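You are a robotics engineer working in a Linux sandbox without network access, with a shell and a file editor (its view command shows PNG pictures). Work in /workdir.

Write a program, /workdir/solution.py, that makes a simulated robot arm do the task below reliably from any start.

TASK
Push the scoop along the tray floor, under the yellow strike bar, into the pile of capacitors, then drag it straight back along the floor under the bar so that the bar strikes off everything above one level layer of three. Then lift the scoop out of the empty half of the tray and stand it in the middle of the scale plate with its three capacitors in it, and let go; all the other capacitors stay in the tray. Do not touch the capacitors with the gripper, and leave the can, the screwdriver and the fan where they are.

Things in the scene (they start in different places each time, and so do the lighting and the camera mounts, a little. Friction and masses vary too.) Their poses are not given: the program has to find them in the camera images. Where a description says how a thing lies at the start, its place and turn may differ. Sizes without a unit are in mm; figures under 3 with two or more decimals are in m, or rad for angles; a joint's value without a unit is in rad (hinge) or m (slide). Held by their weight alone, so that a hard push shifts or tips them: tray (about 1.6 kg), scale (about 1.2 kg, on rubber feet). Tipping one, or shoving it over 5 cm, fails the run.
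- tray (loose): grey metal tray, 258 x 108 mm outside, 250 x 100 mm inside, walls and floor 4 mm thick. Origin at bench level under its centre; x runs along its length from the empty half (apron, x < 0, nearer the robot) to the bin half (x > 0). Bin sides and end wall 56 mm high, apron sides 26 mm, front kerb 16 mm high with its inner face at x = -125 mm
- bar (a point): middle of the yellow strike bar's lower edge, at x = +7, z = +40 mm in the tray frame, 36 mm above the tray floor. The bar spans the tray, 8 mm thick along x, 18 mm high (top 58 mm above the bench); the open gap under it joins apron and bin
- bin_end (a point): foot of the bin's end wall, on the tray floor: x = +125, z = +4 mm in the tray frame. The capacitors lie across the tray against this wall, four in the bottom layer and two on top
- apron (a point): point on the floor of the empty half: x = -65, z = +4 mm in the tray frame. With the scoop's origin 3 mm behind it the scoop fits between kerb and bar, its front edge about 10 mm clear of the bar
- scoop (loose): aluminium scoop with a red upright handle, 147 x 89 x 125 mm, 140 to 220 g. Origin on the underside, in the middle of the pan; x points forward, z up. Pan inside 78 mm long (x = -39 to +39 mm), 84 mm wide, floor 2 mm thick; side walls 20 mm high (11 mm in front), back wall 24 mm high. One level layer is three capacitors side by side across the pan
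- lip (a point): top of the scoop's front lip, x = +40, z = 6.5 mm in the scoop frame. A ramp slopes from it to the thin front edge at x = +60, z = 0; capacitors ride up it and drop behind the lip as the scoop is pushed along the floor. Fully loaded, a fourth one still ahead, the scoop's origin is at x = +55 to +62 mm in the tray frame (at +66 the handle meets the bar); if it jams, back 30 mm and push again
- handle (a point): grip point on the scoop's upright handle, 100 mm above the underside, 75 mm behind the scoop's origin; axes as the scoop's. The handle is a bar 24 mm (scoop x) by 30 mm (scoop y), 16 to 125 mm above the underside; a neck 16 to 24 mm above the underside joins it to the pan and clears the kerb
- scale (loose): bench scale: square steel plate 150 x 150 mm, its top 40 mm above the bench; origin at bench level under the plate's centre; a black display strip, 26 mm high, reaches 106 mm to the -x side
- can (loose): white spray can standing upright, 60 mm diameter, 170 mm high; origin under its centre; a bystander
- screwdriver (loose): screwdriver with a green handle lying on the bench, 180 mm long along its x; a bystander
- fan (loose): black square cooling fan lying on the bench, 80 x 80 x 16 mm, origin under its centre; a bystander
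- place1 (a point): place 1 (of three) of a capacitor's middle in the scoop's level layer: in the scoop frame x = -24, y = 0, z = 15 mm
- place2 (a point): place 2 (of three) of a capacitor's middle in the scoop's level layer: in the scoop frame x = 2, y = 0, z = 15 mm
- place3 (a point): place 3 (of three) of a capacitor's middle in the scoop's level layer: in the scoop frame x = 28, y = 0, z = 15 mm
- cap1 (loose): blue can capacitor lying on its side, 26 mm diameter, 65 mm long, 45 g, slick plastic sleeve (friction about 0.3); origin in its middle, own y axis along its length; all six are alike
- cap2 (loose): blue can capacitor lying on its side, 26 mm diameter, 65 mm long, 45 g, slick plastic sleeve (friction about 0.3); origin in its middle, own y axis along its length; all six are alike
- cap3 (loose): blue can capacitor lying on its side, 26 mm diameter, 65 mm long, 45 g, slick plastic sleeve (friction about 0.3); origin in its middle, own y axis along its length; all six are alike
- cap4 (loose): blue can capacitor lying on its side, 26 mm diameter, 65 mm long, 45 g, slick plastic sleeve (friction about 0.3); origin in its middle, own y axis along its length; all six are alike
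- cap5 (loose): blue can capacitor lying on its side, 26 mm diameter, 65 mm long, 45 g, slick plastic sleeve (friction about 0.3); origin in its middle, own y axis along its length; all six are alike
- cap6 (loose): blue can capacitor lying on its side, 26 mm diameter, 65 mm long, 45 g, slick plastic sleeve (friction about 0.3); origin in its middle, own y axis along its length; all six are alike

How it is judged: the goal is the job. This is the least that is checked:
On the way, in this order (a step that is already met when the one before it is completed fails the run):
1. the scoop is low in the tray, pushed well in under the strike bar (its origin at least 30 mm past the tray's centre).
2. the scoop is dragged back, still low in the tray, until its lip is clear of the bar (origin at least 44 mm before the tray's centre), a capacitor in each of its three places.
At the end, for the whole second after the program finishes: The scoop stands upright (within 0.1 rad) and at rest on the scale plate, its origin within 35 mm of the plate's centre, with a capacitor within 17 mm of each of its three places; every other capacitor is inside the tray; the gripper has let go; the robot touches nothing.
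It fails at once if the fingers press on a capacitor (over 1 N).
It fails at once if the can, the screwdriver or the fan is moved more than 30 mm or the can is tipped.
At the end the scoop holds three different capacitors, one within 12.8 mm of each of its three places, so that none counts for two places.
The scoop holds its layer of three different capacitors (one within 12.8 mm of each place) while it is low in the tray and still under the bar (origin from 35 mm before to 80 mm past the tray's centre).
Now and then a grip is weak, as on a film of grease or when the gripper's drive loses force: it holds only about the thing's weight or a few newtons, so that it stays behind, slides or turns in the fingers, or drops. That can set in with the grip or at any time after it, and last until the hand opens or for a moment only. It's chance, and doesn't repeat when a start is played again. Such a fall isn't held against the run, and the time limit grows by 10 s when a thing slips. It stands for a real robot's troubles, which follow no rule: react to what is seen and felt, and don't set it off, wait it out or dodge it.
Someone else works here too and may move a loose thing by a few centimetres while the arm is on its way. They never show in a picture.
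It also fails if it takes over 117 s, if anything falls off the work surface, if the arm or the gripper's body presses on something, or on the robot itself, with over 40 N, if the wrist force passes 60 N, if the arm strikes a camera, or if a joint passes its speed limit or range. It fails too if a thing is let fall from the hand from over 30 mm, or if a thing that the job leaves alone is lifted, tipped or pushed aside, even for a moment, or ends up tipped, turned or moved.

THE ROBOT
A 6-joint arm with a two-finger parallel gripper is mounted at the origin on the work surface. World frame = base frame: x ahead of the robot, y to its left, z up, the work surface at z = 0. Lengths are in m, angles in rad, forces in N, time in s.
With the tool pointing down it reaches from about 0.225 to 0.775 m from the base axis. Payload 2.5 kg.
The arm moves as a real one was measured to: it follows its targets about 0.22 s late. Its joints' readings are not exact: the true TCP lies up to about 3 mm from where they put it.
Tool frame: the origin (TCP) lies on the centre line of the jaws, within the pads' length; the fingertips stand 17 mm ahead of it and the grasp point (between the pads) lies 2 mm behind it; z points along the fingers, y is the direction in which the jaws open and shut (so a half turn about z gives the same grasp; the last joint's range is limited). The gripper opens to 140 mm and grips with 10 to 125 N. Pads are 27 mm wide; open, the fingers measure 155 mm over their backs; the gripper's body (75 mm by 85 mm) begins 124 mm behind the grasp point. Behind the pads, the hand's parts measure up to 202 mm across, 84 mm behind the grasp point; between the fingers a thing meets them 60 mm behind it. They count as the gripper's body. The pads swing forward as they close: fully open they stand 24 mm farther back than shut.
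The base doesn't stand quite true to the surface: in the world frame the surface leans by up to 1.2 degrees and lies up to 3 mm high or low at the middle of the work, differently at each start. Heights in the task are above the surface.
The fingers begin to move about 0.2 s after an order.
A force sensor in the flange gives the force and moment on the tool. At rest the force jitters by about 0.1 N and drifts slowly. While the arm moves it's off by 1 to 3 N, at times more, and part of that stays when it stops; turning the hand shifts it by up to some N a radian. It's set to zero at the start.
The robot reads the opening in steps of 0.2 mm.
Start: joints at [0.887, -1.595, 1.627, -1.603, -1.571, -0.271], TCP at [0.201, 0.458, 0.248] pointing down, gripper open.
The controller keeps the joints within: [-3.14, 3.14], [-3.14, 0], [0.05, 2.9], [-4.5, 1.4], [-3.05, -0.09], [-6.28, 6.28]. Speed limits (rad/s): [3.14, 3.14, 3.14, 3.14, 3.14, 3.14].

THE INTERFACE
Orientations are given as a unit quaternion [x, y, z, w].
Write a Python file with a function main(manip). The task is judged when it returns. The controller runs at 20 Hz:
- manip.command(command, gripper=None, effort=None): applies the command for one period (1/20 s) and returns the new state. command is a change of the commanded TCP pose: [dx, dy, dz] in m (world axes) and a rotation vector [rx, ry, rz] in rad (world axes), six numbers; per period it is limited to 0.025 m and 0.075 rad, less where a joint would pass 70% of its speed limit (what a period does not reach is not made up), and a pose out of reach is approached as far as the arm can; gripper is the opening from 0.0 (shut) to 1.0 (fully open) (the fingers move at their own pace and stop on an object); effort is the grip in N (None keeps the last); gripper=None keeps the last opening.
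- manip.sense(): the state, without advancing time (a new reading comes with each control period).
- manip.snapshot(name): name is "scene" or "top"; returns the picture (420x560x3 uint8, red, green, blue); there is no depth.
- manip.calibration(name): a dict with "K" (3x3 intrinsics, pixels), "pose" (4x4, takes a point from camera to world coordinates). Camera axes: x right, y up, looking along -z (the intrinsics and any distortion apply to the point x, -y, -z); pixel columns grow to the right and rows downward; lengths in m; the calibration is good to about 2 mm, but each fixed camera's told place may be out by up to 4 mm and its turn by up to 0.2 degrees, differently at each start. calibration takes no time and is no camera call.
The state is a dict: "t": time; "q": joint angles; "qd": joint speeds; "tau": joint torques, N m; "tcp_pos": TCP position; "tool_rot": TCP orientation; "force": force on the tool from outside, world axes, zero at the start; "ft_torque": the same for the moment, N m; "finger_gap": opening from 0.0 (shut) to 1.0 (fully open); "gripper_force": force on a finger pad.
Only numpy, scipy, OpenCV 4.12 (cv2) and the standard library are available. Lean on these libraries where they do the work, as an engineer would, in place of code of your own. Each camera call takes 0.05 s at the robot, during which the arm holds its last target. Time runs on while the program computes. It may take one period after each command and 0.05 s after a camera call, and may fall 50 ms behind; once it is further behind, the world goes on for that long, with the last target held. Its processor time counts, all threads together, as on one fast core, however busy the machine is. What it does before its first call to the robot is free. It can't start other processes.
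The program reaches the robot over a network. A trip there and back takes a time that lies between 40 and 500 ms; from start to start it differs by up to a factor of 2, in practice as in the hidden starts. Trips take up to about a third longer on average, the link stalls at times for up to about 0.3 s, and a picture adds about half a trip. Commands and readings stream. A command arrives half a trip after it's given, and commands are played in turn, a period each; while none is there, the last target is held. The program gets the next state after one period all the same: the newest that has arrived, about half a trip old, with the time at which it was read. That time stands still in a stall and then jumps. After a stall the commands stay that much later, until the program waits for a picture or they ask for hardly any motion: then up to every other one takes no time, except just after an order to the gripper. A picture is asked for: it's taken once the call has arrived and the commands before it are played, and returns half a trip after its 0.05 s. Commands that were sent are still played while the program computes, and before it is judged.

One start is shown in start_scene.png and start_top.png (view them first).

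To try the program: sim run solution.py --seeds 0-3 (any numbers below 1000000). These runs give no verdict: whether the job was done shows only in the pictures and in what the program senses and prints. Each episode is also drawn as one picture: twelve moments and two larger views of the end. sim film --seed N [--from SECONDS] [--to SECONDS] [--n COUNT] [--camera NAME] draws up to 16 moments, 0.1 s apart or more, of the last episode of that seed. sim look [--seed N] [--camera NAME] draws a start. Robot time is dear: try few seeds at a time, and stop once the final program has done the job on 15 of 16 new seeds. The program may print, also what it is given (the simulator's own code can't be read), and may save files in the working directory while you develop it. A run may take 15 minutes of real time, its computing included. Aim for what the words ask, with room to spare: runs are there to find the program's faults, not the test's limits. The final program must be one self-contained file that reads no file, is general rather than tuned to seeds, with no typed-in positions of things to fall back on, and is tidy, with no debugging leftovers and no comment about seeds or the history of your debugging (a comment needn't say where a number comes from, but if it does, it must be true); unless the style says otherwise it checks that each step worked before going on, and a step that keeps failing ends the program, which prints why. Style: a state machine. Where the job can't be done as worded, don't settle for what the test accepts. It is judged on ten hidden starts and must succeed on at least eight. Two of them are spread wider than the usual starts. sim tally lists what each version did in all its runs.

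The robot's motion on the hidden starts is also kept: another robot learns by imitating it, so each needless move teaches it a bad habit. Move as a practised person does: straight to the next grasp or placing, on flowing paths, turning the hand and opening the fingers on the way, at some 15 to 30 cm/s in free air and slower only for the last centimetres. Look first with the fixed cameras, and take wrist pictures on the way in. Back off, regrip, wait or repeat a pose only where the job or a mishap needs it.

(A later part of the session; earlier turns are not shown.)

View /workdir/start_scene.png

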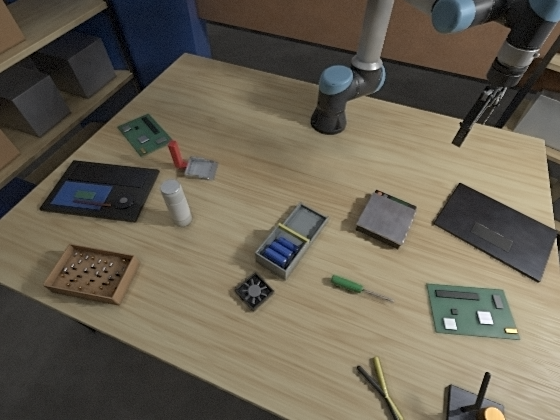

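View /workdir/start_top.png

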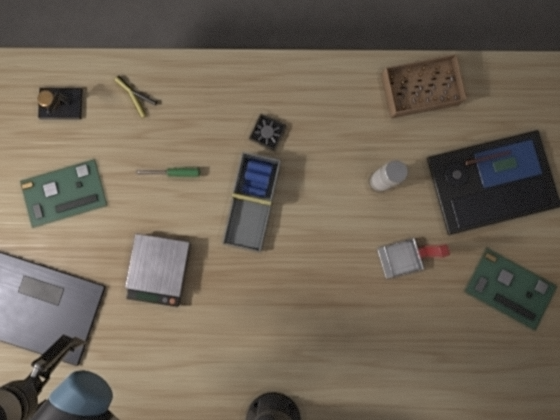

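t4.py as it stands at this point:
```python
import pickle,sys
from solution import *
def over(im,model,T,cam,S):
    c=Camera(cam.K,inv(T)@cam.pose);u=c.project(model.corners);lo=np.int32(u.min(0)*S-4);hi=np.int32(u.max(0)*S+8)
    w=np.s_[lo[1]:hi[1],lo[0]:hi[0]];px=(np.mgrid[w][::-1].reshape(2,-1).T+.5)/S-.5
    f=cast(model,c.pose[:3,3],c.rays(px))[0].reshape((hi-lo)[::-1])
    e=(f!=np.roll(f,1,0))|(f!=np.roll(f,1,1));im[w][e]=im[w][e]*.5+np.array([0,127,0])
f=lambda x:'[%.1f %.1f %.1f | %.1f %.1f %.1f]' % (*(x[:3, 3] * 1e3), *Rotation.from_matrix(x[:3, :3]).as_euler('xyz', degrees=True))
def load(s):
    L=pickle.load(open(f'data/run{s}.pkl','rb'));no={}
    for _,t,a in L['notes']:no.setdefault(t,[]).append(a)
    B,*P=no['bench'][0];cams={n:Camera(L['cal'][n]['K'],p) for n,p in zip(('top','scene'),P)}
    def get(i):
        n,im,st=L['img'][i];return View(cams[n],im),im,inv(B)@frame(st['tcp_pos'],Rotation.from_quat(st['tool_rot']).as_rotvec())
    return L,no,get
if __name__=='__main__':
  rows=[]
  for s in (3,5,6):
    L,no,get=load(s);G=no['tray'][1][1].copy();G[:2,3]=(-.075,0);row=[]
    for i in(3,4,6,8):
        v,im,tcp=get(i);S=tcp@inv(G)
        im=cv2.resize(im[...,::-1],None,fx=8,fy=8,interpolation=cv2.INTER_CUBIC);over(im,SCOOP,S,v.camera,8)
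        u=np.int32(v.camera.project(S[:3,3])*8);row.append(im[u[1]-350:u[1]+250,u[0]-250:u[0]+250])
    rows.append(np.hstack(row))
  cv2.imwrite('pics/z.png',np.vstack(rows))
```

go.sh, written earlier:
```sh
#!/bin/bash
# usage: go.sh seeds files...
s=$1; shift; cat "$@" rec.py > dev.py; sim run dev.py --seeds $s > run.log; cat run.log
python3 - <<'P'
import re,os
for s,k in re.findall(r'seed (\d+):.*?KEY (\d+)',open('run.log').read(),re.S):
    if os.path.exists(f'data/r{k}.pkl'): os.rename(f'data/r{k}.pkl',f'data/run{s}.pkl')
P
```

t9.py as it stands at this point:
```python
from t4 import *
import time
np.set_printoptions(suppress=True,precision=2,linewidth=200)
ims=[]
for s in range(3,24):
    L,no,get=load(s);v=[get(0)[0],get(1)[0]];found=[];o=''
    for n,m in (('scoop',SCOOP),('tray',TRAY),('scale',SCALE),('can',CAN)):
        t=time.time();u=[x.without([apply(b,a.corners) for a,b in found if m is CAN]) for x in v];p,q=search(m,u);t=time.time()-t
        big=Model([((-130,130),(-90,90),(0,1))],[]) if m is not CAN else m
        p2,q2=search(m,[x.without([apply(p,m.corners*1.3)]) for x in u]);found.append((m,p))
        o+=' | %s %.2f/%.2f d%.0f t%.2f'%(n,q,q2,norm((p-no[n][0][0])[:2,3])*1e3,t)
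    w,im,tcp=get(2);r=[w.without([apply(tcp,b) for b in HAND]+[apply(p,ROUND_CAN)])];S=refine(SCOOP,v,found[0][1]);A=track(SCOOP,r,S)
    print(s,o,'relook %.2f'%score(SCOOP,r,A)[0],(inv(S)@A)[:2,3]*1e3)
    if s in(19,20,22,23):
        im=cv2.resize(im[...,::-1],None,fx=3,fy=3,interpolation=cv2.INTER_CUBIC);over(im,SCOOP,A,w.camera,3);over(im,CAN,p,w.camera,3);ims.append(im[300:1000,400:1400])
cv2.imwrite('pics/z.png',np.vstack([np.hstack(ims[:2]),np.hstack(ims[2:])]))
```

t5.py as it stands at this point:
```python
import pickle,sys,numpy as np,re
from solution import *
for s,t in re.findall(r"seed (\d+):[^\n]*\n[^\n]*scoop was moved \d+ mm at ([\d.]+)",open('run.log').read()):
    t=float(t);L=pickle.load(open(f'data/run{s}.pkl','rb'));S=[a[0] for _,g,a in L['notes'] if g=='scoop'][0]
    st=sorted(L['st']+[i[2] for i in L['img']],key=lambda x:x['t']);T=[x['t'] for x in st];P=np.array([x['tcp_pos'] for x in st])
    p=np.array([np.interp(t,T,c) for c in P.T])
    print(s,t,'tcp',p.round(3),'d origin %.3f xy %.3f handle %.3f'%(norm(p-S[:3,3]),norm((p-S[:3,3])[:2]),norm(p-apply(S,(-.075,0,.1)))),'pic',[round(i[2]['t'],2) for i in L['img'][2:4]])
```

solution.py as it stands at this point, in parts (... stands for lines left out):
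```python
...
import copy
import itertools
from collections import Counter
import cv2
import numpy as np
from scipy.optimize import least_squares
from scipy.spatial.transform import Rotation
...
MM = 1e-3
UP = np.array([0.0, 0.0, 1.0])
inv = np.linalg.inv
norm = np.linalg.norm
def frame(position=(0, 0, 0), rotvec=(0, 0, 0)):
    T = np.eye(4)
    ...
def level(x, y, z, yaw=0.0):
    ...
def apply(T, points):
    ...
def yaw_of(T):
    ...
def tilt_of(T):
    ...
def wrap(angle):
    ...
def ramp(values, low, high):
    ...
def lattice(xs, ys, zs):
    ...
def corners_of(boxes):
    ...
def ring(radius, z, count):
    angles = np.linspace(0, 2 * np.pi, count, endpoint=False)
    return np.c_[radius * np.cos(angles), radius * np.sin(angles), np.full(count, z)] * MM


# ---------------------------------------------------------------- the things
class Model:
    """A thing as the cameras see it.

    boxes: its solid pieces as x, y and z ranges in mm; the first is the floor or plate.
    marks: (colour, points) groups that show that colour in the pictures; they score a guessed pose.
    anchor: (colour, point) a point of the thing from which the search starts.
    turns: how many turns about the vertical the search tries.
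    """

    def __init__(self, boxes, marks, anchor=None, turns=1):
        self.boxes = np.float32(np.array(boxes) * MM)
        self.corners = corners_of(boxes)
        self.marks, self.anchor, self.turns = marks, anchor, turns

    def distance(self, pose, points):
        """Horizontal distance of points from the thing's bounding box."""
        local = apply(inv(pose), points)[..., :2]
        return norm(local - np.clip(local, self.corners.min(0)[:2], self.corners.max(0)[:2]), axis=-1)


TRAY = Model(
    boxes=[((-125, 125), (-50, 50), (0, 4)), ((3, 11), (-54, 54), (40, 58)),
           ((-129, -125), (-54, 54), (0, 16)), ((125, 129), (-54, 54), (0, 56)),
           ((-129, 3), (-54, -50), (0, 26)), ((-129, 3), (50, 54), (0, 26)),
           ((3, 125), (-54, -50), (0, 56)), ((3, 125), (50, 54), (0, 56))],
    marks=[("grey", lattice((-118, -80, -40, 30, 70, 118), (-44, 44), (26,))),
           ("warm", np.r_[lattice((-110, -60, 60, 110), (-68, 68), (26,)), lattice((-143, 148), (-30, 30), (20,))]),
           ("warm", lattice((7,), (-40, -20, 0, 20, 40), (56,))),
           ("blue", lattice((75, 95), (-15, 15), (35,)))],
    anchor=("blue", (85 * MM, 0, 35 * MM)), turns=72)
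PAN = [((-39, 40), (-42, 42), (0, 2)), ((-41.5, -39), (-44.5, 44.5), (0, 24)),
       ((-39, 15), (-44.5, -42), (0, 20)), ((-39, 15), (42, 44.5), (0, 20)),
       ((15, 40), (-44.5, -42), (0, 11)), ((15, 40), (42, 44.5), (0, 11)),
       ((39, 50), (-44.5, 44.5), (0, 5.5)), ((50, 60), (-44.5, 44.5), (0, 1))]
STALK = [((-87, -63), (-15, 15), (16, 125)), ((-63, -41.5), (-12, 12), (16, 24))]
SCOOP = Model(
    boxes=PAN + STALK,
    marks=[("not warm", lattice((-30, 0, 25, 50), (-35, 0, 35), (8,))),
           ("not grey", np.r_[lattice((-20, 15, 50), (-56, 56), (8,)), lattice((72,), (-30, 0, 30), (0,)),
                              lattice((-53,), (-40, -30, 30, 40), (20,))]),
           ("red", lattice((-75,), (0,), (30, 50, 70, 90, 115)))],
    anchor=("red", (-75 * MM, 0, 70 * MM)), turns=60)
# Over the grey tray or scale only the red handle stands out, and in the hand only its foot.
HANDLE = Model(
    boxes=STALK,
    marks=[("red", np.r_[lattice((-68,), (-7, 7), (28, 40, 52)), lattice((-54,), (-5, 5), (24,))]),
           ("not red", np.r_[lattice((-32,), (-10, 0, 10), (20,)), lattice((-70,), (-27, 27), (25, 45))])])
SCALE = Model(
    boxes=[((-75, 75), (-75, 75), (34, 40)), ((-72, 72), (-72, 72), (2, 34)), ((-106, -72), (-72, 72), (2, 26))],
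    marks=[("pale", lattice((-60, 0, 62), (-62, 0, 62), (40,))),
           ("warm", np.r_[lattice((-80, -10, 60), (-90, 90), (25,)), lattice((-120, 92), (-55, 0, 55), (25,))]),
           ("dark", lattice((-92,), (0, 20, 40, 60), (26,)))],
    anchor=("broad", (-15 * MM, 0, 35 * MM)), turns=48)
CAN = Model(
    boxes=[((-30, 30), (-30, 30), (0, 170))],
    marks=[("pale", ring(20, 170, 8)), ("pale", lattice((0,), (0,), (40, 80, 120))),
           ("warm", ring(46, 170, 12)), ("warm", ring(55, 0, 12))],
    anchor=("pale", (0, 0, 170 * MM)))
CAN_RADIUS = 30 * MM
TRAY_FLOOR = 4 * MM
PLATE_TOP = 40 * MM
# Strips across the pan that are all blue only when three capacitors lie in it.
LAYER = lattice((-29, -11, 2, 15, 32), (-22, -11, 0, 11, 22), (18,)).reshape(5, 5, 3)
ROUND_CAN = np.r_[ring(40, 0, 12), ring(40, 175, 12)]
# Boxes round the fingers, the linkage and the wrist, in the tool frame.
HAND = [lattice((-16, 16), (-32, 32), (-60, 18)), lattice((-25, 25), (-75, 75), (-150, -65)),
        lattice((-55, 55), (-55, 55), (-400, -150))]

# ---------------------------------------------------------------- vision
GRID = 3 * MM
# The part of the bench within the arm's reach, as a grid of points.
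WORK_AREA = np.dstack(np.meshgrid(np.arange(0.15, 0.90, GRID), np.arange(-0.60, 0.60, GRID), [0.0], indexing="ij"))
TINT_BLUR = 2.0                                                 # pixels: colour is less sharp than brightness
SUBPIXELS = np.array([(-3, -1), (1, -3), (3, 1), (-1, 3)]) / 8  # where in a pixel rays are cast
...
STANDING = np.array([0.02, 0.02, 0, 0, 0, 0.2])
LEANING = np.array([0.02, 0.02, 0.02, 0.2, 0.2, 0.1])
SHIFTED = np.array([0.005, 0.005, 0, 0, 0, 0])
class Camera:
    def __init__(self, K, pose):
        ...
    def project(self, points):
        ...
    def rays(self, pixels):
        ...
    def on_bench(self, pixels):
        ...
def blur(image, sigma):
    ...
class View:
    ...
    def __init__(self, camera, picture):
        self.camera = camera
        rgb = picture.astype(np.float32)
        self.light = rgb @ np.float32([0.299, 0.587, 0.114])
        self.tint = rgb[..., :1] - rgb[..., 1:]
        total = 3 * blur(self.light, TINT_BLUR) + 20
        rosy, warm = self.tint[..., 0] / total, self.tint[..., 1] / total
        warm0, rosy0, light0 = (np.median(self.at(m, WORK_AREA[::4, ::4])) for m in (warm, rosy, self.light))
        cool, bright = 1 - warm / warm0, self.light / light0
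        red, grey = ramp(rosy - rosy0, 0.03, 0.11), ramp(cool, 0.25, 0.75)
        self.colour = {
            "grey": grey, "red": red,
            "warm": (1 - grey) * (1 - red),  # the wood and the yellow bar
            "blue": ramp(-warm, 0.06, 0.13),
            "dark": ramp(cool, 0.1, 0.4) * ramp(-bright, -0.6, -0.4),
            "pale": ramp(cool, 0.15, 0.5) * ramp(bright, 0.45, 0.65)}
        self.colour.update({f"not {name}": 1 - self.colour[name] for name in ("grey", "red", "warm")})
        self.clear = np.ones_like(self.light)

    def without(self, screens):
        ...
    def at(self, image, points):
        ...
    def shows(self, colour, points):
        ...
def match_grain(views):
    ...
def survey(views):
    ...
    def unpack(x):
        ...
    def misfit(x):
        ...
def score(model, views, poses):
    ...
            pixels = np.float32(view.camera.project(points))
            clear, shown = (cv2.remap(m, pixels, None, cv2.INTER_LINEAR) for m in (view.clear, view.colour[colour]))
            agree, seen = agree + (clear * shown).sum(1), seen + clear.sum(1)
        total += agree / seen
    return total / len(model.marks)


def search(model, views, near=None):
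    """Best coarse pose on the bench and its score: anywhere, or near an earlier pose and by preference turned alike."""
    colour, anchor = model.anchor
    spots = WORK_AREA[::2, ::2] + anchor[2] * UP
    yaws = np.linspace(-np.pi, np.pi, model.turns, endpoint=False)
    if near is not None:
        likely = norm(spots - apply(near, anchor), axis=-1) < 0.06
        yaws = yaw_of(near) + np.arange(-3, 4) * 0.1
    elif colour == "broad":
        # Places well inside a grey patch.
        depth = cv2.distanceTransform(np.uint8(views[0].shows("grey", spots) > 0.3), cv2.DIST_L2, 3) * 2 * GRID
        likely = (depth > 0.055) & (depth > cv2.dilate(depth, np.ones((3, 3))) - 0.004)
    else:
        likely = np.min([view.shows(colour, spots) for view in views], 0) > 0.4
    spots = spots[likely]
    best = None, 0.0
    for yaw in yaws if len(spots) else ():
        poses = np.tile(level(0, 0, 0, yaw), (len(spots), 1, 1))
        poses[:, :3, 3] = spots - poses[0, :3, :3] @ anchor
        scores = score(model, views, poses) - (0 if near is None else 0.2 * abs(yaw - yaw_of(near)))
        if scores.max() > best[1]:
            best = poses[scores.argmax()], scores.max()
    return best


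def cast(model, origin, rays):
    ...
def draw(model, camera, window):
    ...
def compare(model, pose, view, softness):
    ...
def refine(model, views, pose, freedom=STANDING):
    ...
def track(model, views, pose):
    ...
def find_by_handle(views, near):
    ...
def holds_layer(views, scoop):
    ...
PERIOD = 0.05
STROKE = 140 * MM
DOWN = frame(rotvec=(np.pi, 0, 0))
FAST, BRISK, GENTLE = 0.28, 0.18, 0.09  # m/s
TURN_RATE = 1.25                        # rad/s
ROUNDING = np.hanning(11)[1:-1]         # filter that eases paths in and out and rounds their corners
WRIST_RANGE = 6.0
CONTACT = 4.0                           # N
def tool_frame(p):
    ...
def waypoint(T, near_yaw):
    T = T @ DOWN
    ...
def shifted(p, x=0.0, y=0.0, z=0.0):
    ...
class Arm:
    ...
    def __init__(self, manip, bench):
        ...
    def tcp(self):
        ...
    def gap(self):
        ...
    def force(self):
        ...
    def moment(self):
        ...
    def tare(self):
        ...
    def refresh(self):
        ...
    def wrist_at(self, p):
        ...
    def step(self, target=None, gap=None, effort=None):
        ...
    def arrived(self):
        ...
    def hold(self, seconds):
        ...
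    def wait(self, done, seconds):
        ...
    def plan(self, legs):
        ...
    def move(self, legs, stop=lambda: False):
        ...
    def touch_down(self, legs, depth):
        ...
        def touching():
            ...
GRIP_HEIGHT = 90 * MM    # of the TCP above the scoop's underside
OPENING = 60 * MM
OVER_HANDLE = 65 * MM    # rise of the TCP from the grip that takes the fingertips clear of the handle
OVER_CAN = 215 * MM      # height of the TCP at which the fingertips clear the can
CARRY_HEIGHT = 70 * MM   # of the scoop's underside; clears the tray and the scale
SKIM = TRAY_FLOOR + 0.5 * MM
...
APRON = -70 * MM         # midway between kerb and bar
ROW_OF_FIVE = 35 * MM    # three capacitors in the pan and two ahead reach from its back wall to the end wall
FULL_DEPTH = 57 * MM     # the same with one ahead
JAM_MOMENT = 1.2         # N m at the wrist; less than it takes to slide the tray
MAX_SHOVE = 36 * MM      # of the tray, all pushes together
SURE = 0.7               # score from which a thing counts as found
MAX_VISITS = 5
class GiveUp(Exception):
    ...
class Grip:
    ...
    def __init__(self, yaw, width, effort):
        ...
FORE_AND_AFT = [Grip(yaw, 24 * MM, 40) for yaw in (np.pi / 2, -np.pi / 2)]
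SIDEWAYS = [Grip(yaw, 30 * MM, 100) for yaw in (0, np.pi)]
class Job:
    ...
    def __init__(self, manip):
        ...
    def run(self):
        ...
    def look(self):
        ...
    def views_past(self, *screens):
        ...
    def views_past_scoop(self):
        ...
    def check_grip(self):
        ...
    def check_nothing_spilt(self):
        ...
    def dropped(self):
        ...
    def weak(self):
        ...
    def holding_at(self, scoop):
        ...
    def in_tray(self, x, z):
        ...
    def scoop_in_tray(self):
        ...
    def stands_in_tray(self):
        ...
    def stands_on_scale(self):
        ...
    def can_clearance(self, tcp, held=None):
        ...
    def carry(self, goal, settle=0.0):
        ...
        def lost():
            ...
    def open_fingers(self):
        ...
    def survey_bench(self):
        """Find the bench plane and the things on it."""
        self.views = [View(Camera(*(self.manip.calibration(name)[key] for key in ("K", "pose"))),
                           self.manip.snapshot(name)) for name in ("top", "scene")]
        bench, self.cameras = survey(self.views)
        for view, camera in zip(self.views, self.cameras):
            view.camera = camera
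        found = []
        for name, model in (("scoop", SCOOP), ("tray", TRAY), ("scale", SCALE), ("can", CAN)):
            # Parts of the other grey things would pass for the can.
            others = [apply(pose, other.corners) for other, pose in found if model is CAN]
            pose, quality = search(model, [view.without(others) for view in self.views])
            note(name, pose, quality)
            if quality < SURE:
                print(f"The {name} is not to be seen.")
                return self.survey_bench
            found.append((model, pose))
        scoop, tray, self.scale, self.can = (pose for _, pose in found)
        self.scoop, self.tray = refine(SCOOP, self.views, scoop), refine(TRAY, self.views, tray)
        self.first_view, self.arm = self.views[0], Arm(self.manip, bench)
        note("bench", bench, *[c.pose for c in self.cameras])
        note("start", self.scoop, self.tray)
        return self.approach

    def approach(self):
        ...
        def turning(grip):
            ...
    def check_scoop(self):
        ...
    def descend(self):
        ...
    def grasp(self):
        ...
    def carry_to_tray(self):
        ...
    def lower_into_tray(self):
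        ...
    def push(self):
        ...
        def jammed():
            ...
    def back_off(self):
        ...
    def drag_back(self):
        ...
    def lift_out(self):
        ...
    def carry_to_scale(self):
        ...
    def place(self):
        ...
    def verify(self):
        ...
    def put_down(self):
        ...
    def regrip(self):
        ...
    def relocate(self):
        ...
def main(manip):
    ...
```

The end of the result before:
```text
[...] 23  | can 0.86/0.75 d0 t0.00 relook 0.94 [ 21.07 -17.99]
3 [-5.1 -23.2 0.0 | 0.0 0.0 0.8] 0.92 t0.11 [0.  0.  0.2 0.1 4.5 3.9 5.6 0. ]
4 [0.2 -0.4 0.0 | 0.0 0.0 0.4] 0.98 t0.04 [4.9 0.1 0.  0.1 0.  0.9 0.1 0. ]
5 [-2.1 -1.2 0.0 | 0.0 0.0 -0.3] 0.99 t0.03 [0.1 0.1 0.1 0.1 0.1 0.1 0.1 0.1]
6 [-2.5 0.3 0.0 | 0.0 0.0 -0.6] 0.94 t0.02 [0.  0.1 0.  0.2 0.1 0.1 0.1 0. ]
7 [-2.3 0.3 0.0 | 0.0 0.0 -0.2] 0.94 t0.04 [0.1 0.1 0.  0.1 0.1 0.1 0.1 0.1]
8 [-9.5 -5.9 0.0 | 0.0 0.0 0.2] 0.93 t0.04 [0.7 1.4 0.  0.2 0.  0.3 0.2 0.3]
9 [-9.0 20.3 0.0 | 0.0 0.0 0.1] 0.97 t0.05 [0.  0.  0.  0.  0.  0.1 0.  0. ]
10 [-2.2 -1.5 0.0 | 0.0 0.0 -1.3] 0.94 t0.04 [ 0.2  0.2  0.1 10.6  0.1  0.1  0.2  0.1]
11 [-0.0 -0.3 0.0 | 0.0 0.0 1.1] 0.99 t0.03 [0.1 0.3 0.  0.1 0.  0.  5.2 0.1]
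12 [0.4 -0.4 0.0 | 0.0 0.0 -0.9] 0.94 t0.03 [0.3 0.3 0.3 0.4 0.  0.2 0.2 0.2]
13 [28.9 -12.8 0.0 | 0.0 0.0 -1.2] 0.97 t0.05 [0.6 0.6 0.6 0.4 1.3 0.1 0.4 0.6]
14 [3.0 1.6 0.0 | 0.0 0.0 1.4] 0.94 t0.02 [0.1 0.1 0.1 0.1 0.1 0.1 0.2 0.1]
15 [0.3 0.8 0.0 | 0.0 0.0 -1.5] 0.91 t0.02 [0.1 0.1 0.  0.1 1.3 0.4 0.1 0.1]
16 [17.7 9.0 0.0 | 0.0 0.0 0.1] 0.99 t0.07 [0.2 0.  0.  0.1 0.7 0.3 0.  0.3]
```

```bash
cd /workdir; python3 - <<'E'
s=open('solution.py').read()
def rep(a,b):
    global s
    assert a in s,a
    s=s.replace(a,b)
rep('''def search(model, views, near=None):
    """Best coarse pose on the bench and its score: anywhere, or near an earlier pose and by preference turned alike."""''','''def search(model, views, near=None, taken=()):
    """Best coarse pose on the bench, and its score.

    near: an earlier pose to keep close to, by preference turned alike. taken: (model, pose) of things in the way.
    """''')
rep("    spots = spots[likely]\n","    for other, pose in taken:\n        likely &= other.distance(pose, spots) > 0.02\n    spots = spots[likely]\n")
rep("""            # Parts of the other grey things would pass for the can.
            others = [apply(pose, other.corners) for other, pose in found if model is CAN]
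            pose, quality = search(model, [view.without(others) for view in self.views])
""","            pose, quality = search(model, self.views, taken=found if model is CAN else ())\n")
rep('''marks=[("pale", ring(20, 170, 8)), ("pale", lattice((0,), (0,), (40, 80, 120))),''','''marks=[("white", ring(20, 170, 8)), ("pale", lattice((0,), (0,), (80, 110, 140))),''')
rep('''anchor=("pale", (0, 0, 170''','''anchor=("white", (0, 0, 170''')
rep('''ramp(bright, 0.45, 0.65)}''','''ramp(bright, 0.45, 0.65),
            "white": grey * ramp(bright, 0.7, 0.9)}''')
open('solution.py','w').write(s)
s=open('t9.py').read()
s=s.replace("u=[x.without([apply(b,a.corners) for a,b in found if m is CAN]) for x in v];p,q=search(m,u)","p,q=search(m,v,taken=found if m is CAN else ())")
s=s.replace("search(m,[x.without([apply(p,m.corners*1.3)]) for x in u])","search(m,v,taken=(found if m is CAN else [])+[(big,p)])")
s=s.replace("    if s in(19","    if m is CAN: print('   br',[np.round(x.at(x.light,apply(p,ring(15,170,6))[None]).mean()/np.median(x.at(x.light,WORK_AREA)),2) for x in v],p2[:2,3] if p2 is not None else 0)\n    if s in(19")
open('t9.py','w').write(s)
E
OMP_NUM_THREADS=1 python3 t9.py | cut -d'|' -f1,5 | paste - -
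cat > t10.py <<'E'
from t4 import *
L,no,get=load(20);S=no['start'][0][0];w,im,tcp=get(2);r=[w.without([apply(tcp,b) for b in HAND]+[apply(no['can'][0][0],ROUND_CAN)])]
T=no['found'][1][0];F,q=search(SCOOP,r,near=S);ims=[]
im=np.uint8(im*(.6+.4*r[0].clear[...,None]))
for P in(T,F,refine(SCOOP,r,F),refine(SCOOP,r,T)):
    print(f(P),score(SCOOP,r,P));i=cv2.resize(im[...,::-1],None,fx=8,fy=8,interpolation=cv2.INTER_CUBIC);over(i,SCOOP,P,w.camera,8);u=np.int32(w.camera.project(S[:3,3])*8);ims.append(i[u[1]-250:u[1]+250,u[0]-200:u[0]+250])
cv2.imwrite('pics/z.png',np.hstack(ims))
E
python3 t10.py
```

View /workdir/pics/z.png

```text
3  | can 0.92/0.59 d6 t0.01 relook 0.92 [ -4.98 -23.2 ]	   br [np.float32(1.19), np.float32(0.99)] [0.67 0.49]
4  | can 0.86/0.73 d0 t0.01 relook 0.98 [ 0.11 -0.44]	   br [np.float32(1.12), np.float32(0.78)] [0.67 0.2 ]
5  | can 0.76/0.00 d17 t0.00 relook 0.99 [-2.14 -1.2 ]	   br [np.float32(1.08), np.float32(1.0)] 0
6  | can 0.93/0.65 d8 t0.01 relook 0.94 [-2.56  0.23]	   br [np.float32(1.07), np.float32(1.48)] [0.67 0.48]
7  | can 0.88/0.63 d6 t0.01 relook 0.94 [-2.27  0.25]	   br [np.float32(0.86), np.float32(0.93)] [0.67 0.24]
8  | can 0.88/0.61 d8 t0.01 relook 0.93 [-9.54 -5.81]	   br [np.float32(1.12), np.float32(1.14)] [0.67 0.51]
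9  | can 0.88/0.00 d6 t0.01 relook 0.97 [-9.03 20.33]	   br [np.float32(1.33), np.float32(0.82)] 0
10  | can 0.89/0.55 d12 t0.01 relook 0.95 [-1.74  0.79]	   br [np.float32(1.05), np.float32(1.0)] [0.66 0.5 ]
11  | can 0.89/0.59 d0 t0.01 relook 0.99 [-0.13 -0.73]	   br [np.float32(1.18), np.float32(0.87)] [ 0.6  -0.25]
12  | can 0.87/0.61 d0 t0.00 relook 0.94 [ 0.48 -0.55]	   br [np.float32(1.0), np.float32(0.82)] [0.73 0.17]
13  | can 0.93/0.69 d6 t0.01 relook 0.97 [ 28.8 -12.8]	   br [np.float32(0.97), np.float32(0.92)] [0.65 0.22]
14  | can 0.77/0.58 d22 t0.01 relook 0.94 [2.78 1.65]	   br [np.float32(1.06), np.float32(1.01)] [0.76 0.02]
15  | can 0.93/0.57 d6 t0.01 relook 0.91 [0.31 0.83]	   br [np.float32(1.63), np.float32(1.2)] [0.67 0.48]
16  | can 0.94/0.39 d8 t0.00 relook 0.99 [17.69  8.87]	   br [np.float32(1.7), np.float32(1.16)] [0.55 0.58]
17  | can 0.91/0.67 d13 t0.01 relook 0.98 [-0.23  0.09]	   br [np.float32(1.17), np.float32(1.38)] [0.67 0.48]
18  | can 0.77/0.00 d17 t0.00 relook 0.91 [-32.62  -5.11]	   br [np.float32(0.99), np.float32(0.98)] 0
19  | can 0.91/0.54 d6 t0.00 relook 0.94 [-1.25  3.51]	   br [np.float32(1.45), np.float32(1.14)] [0.67 0.47]
20  | can 0.90/0.62 d8 t0.00 relook 0.75 [ 13.17 -10.77]	   br [np.float32(0.92), np.float32(1.03)] [0.75 0.21]
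21  | can 0.90/0.54 d6 t0.00 relook 0.91 [-0.22  0.95]	   br [np.float32(1.06), np.float32(0.9)] [0.66 0.5 ]
22  | can 0.89/0.60 d8 t0.01 relook 0.89 [-0.17 -0.31]	   br [np.float32(0.93), np.float32(1.25)] [0.66 0.49]
23  | can 0.84/0.49 d8 t0.00 relook 0.94 [ 21.07 -17.99]	   br [np.float32(1.2), np.float32(1.27)] [0.64 0.57]
[396.5 -241.0 0.0 | 0.0 0.0 -146.3] [0.89458483]
[387.3 -245.2 0.0 | 0.0 0.0 -146.7] [0.90117186]
[401.0 -254.5 0.0 | 0.0 0.0 -137.5] [0.7537754]
[400.9 -254.6 0.0 | 0.0 0.0 -137.3] [0.7533932]
```

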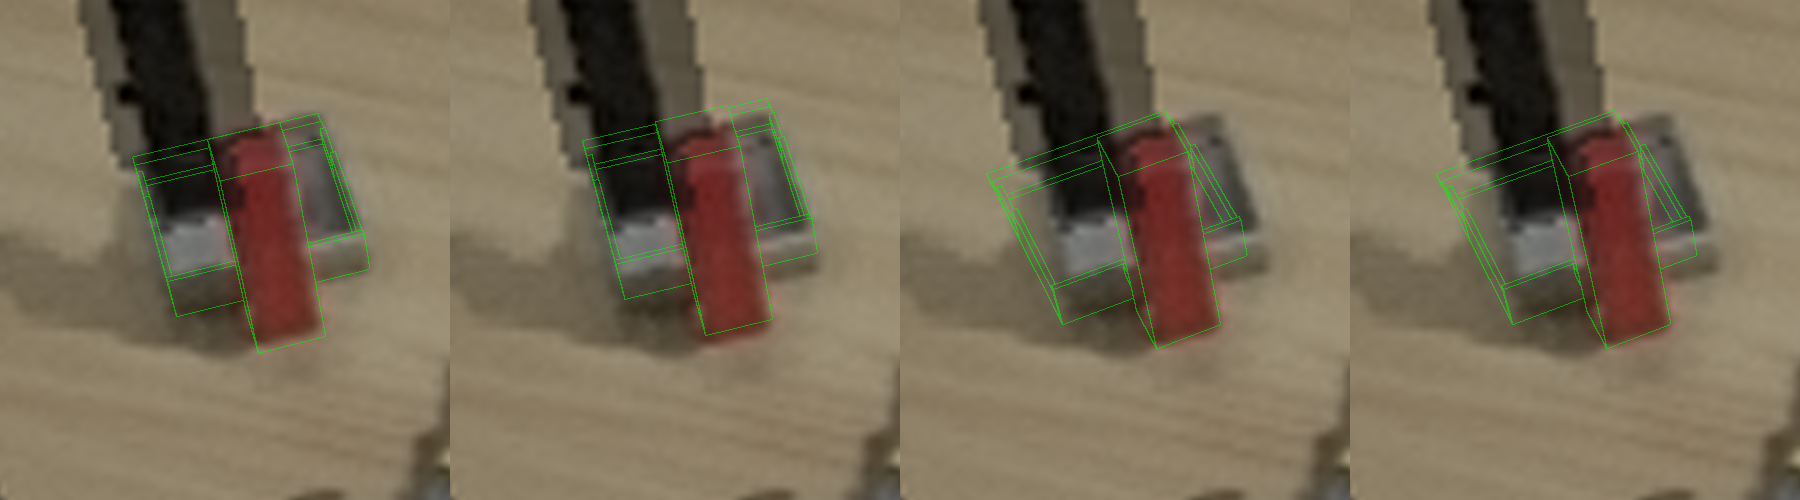

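```bash
cd /workdir; sed -i 's/lattice((-16, 16), (-32, 32), (-60, 18)), lattice((-25, 25), (-75, 75), (-150, -65))/lattice((-17, 17), (-46, 46), (-65, 19)), lattice((-25, 25), (-85, 85), (-150, -65))/; s/ramp(bright, 0.7, 0.9)/ramp(bright, 0.55, 0.75)/' solution.py; OMP_NUM_THREADS=1 python3 t9.py | grep -v br| cut -d'|' -f1,5
cat > fault.py <<'E'

# dev only: emulate a failing grip by easing the real fingers open while the program is shown a normal grip
_main0 = main
def main(manip):
    key = '%d' % (manip.calibration('top')['pose'][0, 3] * 1e7)
    state_name, delay, kind = FAULTS[key]
    class F:
        on = False; used = False; t0 = None; n = 0
        def fake(s, r):
            if s.on and kind != 'drive':
                r = dict(r)
                if s.job.arm.tcp[2, 3] - s.floor < 0.142 and s.n < s.limit: r.update(finger_gap=.0234/.14, gripper_force=40.)
                else: r.update(finger_gap=0., gripper_force=40.)
            if s.on and kind == 'drive': r = dict(r, gripper_force=3.)
            return r
        def command(s, c, gripper=None, effort=None):
            st = [n for n in NOTES if n[1] == 'STATE']
            if not s.used and st[-1][2][0] == state_name and manip.sense()['t'] - st[-1][0] >= delay:
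                s.on = s.used = True; note('FAULT', kind); s.floor = 0.0; s.limit = 999 if kind != 'drop' else 10
                if kind in ('stay', 'drop'): return s.fake(manip.command(c, gripper=.0265/.14))
            s.n += s.on
            if gripper is not None and gripper > 0: s.on = False
            return s.fake(manip.command(c, gripper=gripper, effort=effort))
        def sense(s): return s.fake(manip.sense())
        def calibration(s, n): return manip.calibration(n)
        def snapshot(s, n): return manip.snapshot(n)
    f = F(); f.job = Job(f)
    try: f.job.run()
    except GiveUp as e: print('Stopped', e)
E
cat > mkf.py <<'E'
import pickle,sys
F=eval(sys.argv[1])
open('fk.py','w').write('\nFAULTS=%r\n'%{'%d'%(pickle.load(open(f'data/run{s}.pkl','rb'))['cal']['top']['pose'][0,3]*1e7):v for s,v in F.items()})
E
python3 mkf.py "{3:('carry_to_tray',0,'stay'),4:('push',1,'drive'),5:('lift_out',0,'stay'),6:('carry_to_scale',0,'stay'),7:('carry_to_tray',1.5,'drop'),8:('carry_to_scale',.7,'drop')}"; ./go.sh 3-8 solution.py fault.py fk.py | grep -v -e KEY -e bench -e drawn -e printed -e rooms -e ' can ' -e inhand -e start | cut -c1-190
```

```text
3  | can 0.92/0.61 d6 t0.01 relook 0.92 [ -5.31 -23.92]
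4  | can 0.92/0.77 d6 t0.01 relook 0.98 [ 0.16 -0.32]
5  | can 0.86/0.59 d0 t0.01 relook 0.99 [-2.18 -1.25]
6  | can 0.93/0.72 d8 t0.01 relook 0.94 [-2.61  0.28]
7  | can 0.90/0.68 d6 t0.01 relook 0.94 [-2.43  0.28]
8  | can 0.88/0.67 d8 t0.01 relook 0.92 [-8.93 -5.89]
9  | can 0.94/0.63 d6 t0.01 relook 0.97 [-9.04 20.32]
10  | can 0.89/0.64 d12 t0.01 relook 0.99 [-1.66  0.87]
11  | can 0.89/0.73 d0 t0.01 relook 0.99 [-0.01 -0.63]
12  | can 0.92/0.62 d6 t0.01 relook 0.94 [ 0.44 -0.39]
13  | can 0.93/0.70 d6 t0.01 relook 0.97 [ 28.86 -12.74]
14  | can 0.88/0.64 d6 t0.01 relook 0.93 [2.26 1.49]
15  | can 0.93/0.64 d6 t0.01 relook 0.91 [0.41 0.77]
16  | can 0.94/0.50 d8 t0.01 relook 0.99 [18.16  8.57]
17  | can 0.91/0.70 d13 t0.01 relook 0.97 [-0.39  0.04]
18  | can 0.88/0.62 d0 t0.01 relook 0.90 [-32.57  -4.47]
19  | can 0.91/0.60 d6 t0.01 relook 0.94 [-1.17  3.34]
20  | can 0.90/0.67 d8 t0.01 relook 0.72 [10.88 -0.82]
21  | can 0.91/0.62 d6 t0.01 relook 0.91 [-0.18  0.97]
22  | can 0.90/0.68 d8 t0.01 relook 0.92 [-0.22 -0.34]
23  | can 0.84/0.66 d8 t0.01 relook 0.94 [ 20.94 -17.9 ]
seed 3: ran (35.23 s, 0.98 s of it while the program computed)
  peaks (forces smoothed over 0.04 s; joint_speed as a share of its limit): {'wrist_N': 15.36, 'joint_speed': 0.46}; upsets: ['scoop was moved 25 mm at 2.3 s']
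    0.73 scoop [477.8 202.3 0.0 | 0.0 0.0 -132.0] 0.9748
    0.78 tray [533.0 -12.0 0.0 | 0.0 0.0 0.0] 0.968
    0.78 scale [572.9 -190.0 0.0 | 0.0 0.0 7.5] 0.9764
    0.93 STATE approach
    3.12 STATE check_scoop
    3.82 relook [463.4 220.2 0.0 | 0.0 0.0 -133.4] 0.0246 [0.9271]
    3.82 STATE descend
    4.87 STATE grasp
    5.47 STATE carry_to_tray
    5.47 FAULT stay
    6.62 STATE relocate
    Looking for the scoop.
    9.97 found [461.3 215.7 0.1 | -1.8 -0.8 -130.0]
    10.14 found [461.5 217.7 0.0 | 0.0 0.0 -133.9] [531.6 -10.3 0.0 | 0.0 0.0 2.8] [573.8 -193.1 0.0 | 0.0 0.0 4.7]
    10.14 spilt 0
    10.14 STATE approach
    12.29 STATE check_scoop
    12.88 relook [461.3 216.9 0.0 | 0.0 0.0 -133.6] 0.0008 [0.946]
    12.88 STATE descend
    13.82 STATE grasp
    14.43 STATE carry_to_tray
    18.24 grip 0.9934 0.9934 [0.   0.   0.14]
    18.42 tray [531.6 -10.2 0.0 | 0.0 0.0 2.7] [-75.1 5.8 90.0 | 180.0 0.0 -90.0] [0.9662]
    18.42 STATE lower_into_tray
    21.42 touch True 0.0009
    21.42 STATE push
    23.92 jam [0.0357 0.0369 0.0379] 0.041
    23.92 STATE drag_back
    25.66 STATE lift_out
    27.18 grip 0.9934 0.9934 [-0.008  0.     0.14 ]
    27.18 layer [0.7545 1.     1.     1.     1.    ] [1. 1. 1. 1. 1.]
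    27.27 scale [573.8 -193.0 0.0 | 0.0 0.0 4.7]
    27.27 STATE carry_to_scale
    29.38 grip 0.9872 0.991 [-0.008  0.006  0.07 ]
    29.46 scale [573.8 -193.5 0.0 | 0.0 0.0 4.7] [0.9487] [0.9585]
    29.46 STATE place
    31.71 touch True [573.9 -193.1 40.3 | -0.0 -0.0 2.7]
    33.06 STATE verify
    33.83 final [-1.1 -0.1 40.3 | -0.0 -0.0 -2.0] [0.9717]
    33.83 layer [1. 1. 1. 1. 1.] [1. 1. 1. 1. 1.]
    33.83 spilt 0
    The scoop stands on the scale with three capacitors.
seed 4: ran (29.06 s, 0.77 s of it while the program computed)
  peaks (forces smoothed over 0.04 s; joint_speed as a share of its limit): {'wrist_N': 14.76, 'joint_speed': 0.21}
    0.71 scoop [554.5 209.5 0.0 | 0.0 0.0 -24.0] 0.9838
    0.78 tray [583.9 46.0 0.0 | 0.0 0.0 -15.0] 0.972
    0.78 scale [494.5 -158.1 0.0 | 0.0 0.0 15.0] 0.9556
    0.95 STATE approach
    3.06 STATE check_scoop
    3.68 relook [557.0 205.1 0.0 | 0.0 0.0 -25.8] 0.0005 [0.9833]
    3.68 STATE descend
    4.63 STATE grasp
    5.38 STATE carry_to_tray
    7.47 grip 0.9931 0.9934 [ 0.004  0.006 -0.07 ]
    7.71 tray [583.1 51.8 0.0 | 0.0 0.0 -14.3] [-73.5 -0.7 90.0 | 180.0 0.0 90.0] [0.9582]
    7.71 STATE lower_into_tray
    10.56 touch True 0.0014
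    10.56 STATE push
    11.56 FAULT drive
    11.71 STATE put_down
    The grip has given way.
    12.21 STATE regrip
    13.17 STATE grasp
    13.76 STATE push
    15.51 jam [0.038  0.0384 0.0391] 0.041
    15.51 STATE drag_back
    16.71 STATE put_down
    The grip has given way.
    17.27 STATE regrip
    18.21 STATE grasp
    18.81 STATE drag_back
    19.67 STATE lift_out
    21.17 grip 0.9912 0.9927 [ 0.008  0.    -0.07 ]
    21.17 layer [0.893  1.     1.     1.     0.8752] [1.     1.     1.     1.     0.9996]
    21.25 scale [496.2 -156.2 0.0 | 0.0 0.0 14.8]
    21.25 STATE carry_to_scale
    23.39 grip 0.9761 0.9761 [0.008 0.    0.   ]
    23.47 scale [496.4 -156.9 0.0 | 0.0 0.0 14.7] [0.8792] [0.8813]
    23.47 STATE place
    25.56 touch True [496.3 -156.3 41.1 | -0.0 -0.0 -14.3]
    26.92 STATE verify
    27.65 final [-2.9 0.2 41.1 | -0.0 -0.0 -29.0] [0.8803]
    27.65 layer [1. 1. 1. 1. 1.] [1. 1. 1. 1. 1.]
    27.65 spilt 0
    The scoop stands on the scale with three capacitors.
seed 5: ran (32.94 s, 0.7 s of it while the program computed)
  peaks (forces smoothed over 0.04 s; joint_speed as a share of its limit): {'wrist_N': 15.11, 'joint_speed': 0.36}
    0.94 scoop [469.4 -170.4 0.0 | 0.0 0.0 12.0] 0.9969
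    1.01 tray [504.3 8.8 0.0 | 0.0 0.0 -10.0] 0.9886
    1.01 scale [470.9 310.0 0.0 | 0.0 0.0 -7.5] 0.9793
    1.16 STATE approach
    4.41 STATE check_scoop
    5.12 relook [472.1 -171.0 0.0 | 0.0 0.0 10.7] 0.0026 [0.992]
    5.12 STATE descend
    6.08 STATE grasp
    6.78 STATE carry_to_tray
    9.34 grip 0.9911 0.9933 [ 0.008  0.006 -0.21 ]
    9.53 tray [503.8 11.3 0.0 | 0.0 0.0 -7.3] [-74.7 1.6 90.0 | 180.0 0.0 90.0] [0.9813]
    9.53 STATE lower_into_tray
    13.08 touch True -0.0001
    13.08 STATE push
    15.62 jam [0.035  0.0361 0.0372] 0.041
    15.62 STATE drag_back
    17.38 STATE lift_out
    17.38 FAULT stay
    19.14 grip 0.8523 0.9934 [-0.008  0.03   0.07 ]
    19.14 STATE put_down
    The grip has given way.
    19.14 STATE regrip
    20.49 STATE grasp
    21.19 STATE drag_back
    21.64 STATE lift_out
    23.41 grip 0.9934 0.9934 [0. 0. 0.]
    23.41 layer [0.8318 1.     1.     1.     1.    ] [1. 1. 1. 1. 1.]
    23.49 scale [469.0 307.7 0.0 | 0.0 0.0 -6.2]
    23.49 STATE carry_to_scale
    26.15 grip 0.9934 0.9934 [-0.008  0.     0.14 ]
    26.23 scale [468.3 307.3 0.0 | 0.0 0.0 -6.1] [0.8272] [0.7892]
    26.23 STATE place
    28.98 touch True [468.9 307.8 40.0 | 0.0 0.0 -7.3]
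    30.43 STATE verify
    31.44 final [-8.3 -1.1 40.0 | 0.0 0.0 -1.0] [0.9567]
    31.44 layer [0.2271 1.     1.     1.     1.    ] [1. 1. 1. 1. 1.]
    31.44 spilt 0
    The scoop stands on the scale with three capacitors.
seed 6: stopped at 55.82 s: the force at the wrist passed 60 N (55.82 s, 1.49 s of it while the program computed)
  peaks (forces smoothed over 0.04 s; joint_speed as a share of its limit): {'wrist_N': 60.68, 'joint_speed': 0.39}
    0.80 scoop [363.9 222.7 0.0 | 0.0 0.0 126.0] 0.9592
    0.85 tray [551.3 -10.6 0.0 | 0.0 0.0 -5.0] 0.9828
    0.85 scale [393.0 -312.0 0.0 | 0.0 0.0 0.0] 0.8412
    0.96 STATE approach
    3.07 STATE check_scoop
    3.70 relook [369.4 221.2 0.0 | 0.0 0.0 125.8] 0.0031 [0.9429]
    3.70 STATE descend
    4.64 STATE grasp
    5.30 STATE carry_to_tray
    9.16 grip 0.9707 0.9736 [ 0.008  0.003 -0.07 ]
    9.34 tray [551.7 -9.6 0.0 | 0.0 0.0 -4.0] [-73.2 4.9 90.0 | 180.0 0.0 -90.0] [0.9838]
    9.34 STATE lower_into_tray
    12.64 touch True 0.0001
    12.64 STATE push
    15.14 jam [0.0348 0.0363 0.0374] 0.041
    15.14 STATE drag_back
    16.89 STATE lift_out
    18.64 grip 0.99 0.9928 [-0.008  0.006  0.14 ]
    18.64 layer [0.7935 1.     1.     1.     0.9918] [1. 1. 1. 1. 1.]
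    18.73 scale [397.0 -311.9 0.0 | 0.0 0.0 1.5]
    18.73 STATE carry_to_scale
    18.73 FAULT stay
    19.63 STATE relocate
    Looking for the scoop.
    22.40 found [479.1 -3.0 7.0 | -0.6 8.4 3.0]
    22.51 found [479.1 -3.0 7.0 | -0.6 8.4 3.0] [557.5 -9.7 0.0 | 0.0 0.0 -4.1] [397.4 -312.0 0.0 | 0.0 0.0 1.6]
    22.51 spilt 0
    22.51 layer [1.     1.     1.     0.9847 0.9289] [0.9551 1.     1.     1.     1.    ]
    22.51 STATE approach
    24.16 STATE descend
    25.11 STATE grasp
    25.71 STATE carry_to_scale
    28.47 grip 0.9165 0.9876 [-0.008  0.018  0.07 ]
    28.53 scale [397.5 -311.8 0.0 | 0.0 0.0 1.6] [0.8947] [0.8956]
    28.53 STATE place
    29.68 touch True [397.6 -312.4 47.4 | -0.1 -0.0 3.0]
    31.03 STATE verify
    31.90 final [2.4 -3.0 47.4 | -0.1 -0.0 1.4] [0.9797]
    31.90 layer [0.     0.771  1.     1.     0.7796] [0.     0.9979 1.     1.     1.    ]
    31.90 STATE relocate
    Looking for the scoop.
    34.16 found [352.1 -339.0 -6.0 | -18.8 32.7 4.0]
    34.29 found [352.1 -339.0 -6.0 | -18.8 32.7 4.0] [557.3 -9.9 0.0 | 0.0 0.0 -3.8] [397.4 -311.4 0.0 | 0.0 0.0 1.7]
    34.29 spilt 0
    34.29 layer [0. 0. 0. 0. 1.] [0.     1.     1.     1.     0.4246]
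    34.29 STATE approach
    36.04 STATE descend
    36.64 STATE relocate
    Looking for the scoop.
    39.67 found [362.7 -311.8 42.0 | -0.6 11.2 26.7]
    39.79 found [362.7 -311.8 42.0 | -0.6 11.2 26.7] [557.3 -9.9 0.0 | 0.0 0.0 -3.8] [397.0 -312.0 0.0 | 0.0 0.0 1.5]
    39.79 spilt 0
    39.79 STATE approach
    41.19 STATE descend
    42.14 STATE grasp
    43.79 STATE relocate
    Looking for the scoop.
    46.98 found [376.0 -306.7 37.9 | -0.3 2.1 26.9]
    47.12 found [378.2 -305.4 40.0 | 0.0 0.0 26.9] [557.4 -9.9 0.0 | 0.0 0.0 -3.7] [397.0 -311.9 0.0 | 0.0 0.0 1.5]
    47.12 spilt 0
    47.12 STATE approach
    48.47 STATE descend
    49.42 STATE grasp
    50.07 STATE carry_to_tray
    53.58 grip 0.9708 0.9708 [0.004 0.006 0.   ]
    53.76 tray [557.3 -10.4 0.0 | 0.0 0.0 -3.6] [-73.8 1.9 90.0 | 180.0 0.0 -90.0] [0.9837]
    53.76 STATE lower_into_tray
    55.56 touch True 0.0214
    55.56 STATE carry_to_tray
seed 7: ran (36.21 s, 0.97 s of it while the program computed)
  peaks (forces smoothed over 0.04 s; joint_speed as a share of its limit): {'wrist_N': 15.58, 'joint_speed': 0.48}
    0.79 scoop [398.4 -364.6 0.0 | 0.0 0.0 102.0] 0.9845
    0.85 tray [486.3 32.8 0.0 | 0.0 0.0 -10.0] 0.9692
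    0.85 scale [530.5 308.1 0.0 | 0.0 0.0 -15.0] 0.847
    0.99 STATE approach
    5.09 STATE check_scoop
    5.73 relook [401.6 -364.3 0.0 | 0.0 0.0 103.9] 0.003 [0.9452]
    5.73 STATE descend
    6.67 STATE grasp
    7.33 STATE carry_to_tray
    8.83 FAULT drop
    8.97 STATE relocate
    Looking for the scoop.
    12.26 found [428.9 -172.3 -3.5 | 0.2 2.2 46.4]
    12.45 found [431.4 -169.8 0.0 | 0.0 0.0 46.8] [487.2 33.6 0.0 | 0.0 0.0 -9.2] [535.0 308.2 0.0 | 0.0 0.0 -10.0]
    12.45 spilt 0
    12.45 STATE approach
    14.10 STATE check_scoop
    14.72 relook [431.0 -171.3 0.0 | 0.0 0.0 47.0] 0.0016 [0.99]
    14.72 STATE descend
    15.68 STATE grasp
    16.32 STATE carry_to_tray
    19.16 grip 0.9921 0.9933 [-0.008  0.006  0.21 ]
    19.35 tray [487.2 33.6 0.0 | 0.0 0.0 -9.3] [-73.7 2.8 90.0 | 180.0 0.0 -90.0] [0.9671]
    19.35 STATE lower_into_tray
    22.10 touch True 0.0021
    22.10 STATE push
    24.66 jam [0.0362 0.0375 0.0383] 0.041
    24.66 STATE drag_back
    26.40 STATE lift_out
    28.01 grip 0.9934 0.9934 [-0.008  0.     0.14 ]
    28.01 layer [0.9252 1.     1.     1.     1.    ] [1. 1. 1. 1. 1.]
    28.08 scale [535.0 308.2 0.0 | 0.0 0.0 -10.0]
    28.08 STATE carry_to_scale
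    30.60 grip 0.9934 0.9934 [0.    0.006 0.07 ]
    30.73 scale [536.4 307.3 0.0 | 0.0 0.0 -9.9] [0.7258] [0.7956]
    30.73 STATE place
    32.54 touch True [536.4 307.3 41.9 | 0.0 0.0 -9.3]
    33.93 STATE verify
    34.79 final [-3.0 -1.7 41.9 | 0.0 0.0 0.6] [0.9932]
    34.79 layer [1. 1. 1. 1. 1.] [1. 1. 1. 1. 1.]
    34.79 spilt 0
    The scoop stands on the scale with three capacitors.
seed 8: ran (25.9 s, 0.79 s of it while the program computed)
  peaks (forces smoothed over 0.04 s; joint_speed as a share of its limit): {'wrist_N': 15.7, 'joint_speed': 0.41}; upsets: ['scoop was moved 16 mm at 4.4 s']
    0.78 scoop [385.0 -259.5 0.0 | 0.0 0.0 -150.0] 0.9608
    0.83 tray [516.3 -44.8 0.0 | 0.0 0.0 10.0] 0.9659
    0.83 scale [530.9 262.0 0.0 | 0.0 0.0 -7.5] 0.8091
    0.94 STATE approach
    4.35 STATE check_scoop
    4.97 relook [393.0 -251.2 0.0 | 0.0 0.0 -149.0] 0.0106 [0.9148]
    4.97 STATE descend
    5.97 STATE grasp
    6.62 STATE carry_to_tray
    10.86 grip 0.9864 0.9918 [-0.008  0.003  0.14 ]
    11.04 tray [510.7 -46.6 0.0 | 0.0 0.0 9.8] [-74.2 2.5 90.0 | 180.0 0.0 -90.0] [0.9622]
    11.04 STATE lower_into_tray
    14.09 touch True 0.0011
    14.09 STATE push
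    16.54 jam [0.0337 0.0348 0.0363] 0.041
    16.54 STATE drag_back
    18.29 STATE lift_out
    19.88 grip 0.9934 0.9934 [-0.008  0.006  0.14 ]
    19.88 layer [0.7751 1.     1.     1.     1.    ] [1. 1. 1. 1. 1.]
    20.02 scale [539.9 262.3 0.0 | 0.0 0.0 -4.4]
    20.02 STATE carry_to_scale
    20.73 FAULT drop
    20.93 STATE relocate
    Looking for the scoop.
    24.32 found [474.5 57.1 12.9 | -16.8 3.2 31.8]
    24.48 found [474.5 57.1 12.9 | -16.8 3.2 31.8] [516.6 -45.3 0.0 | 0.0 0.0 9.6] [539.9 262.5 0.0 | 0.0 0.0 -4.3]
    24.48 spilt 24
    Stopped a capacitor lies outside the tray, where the scoop cannot get it
6 run
```

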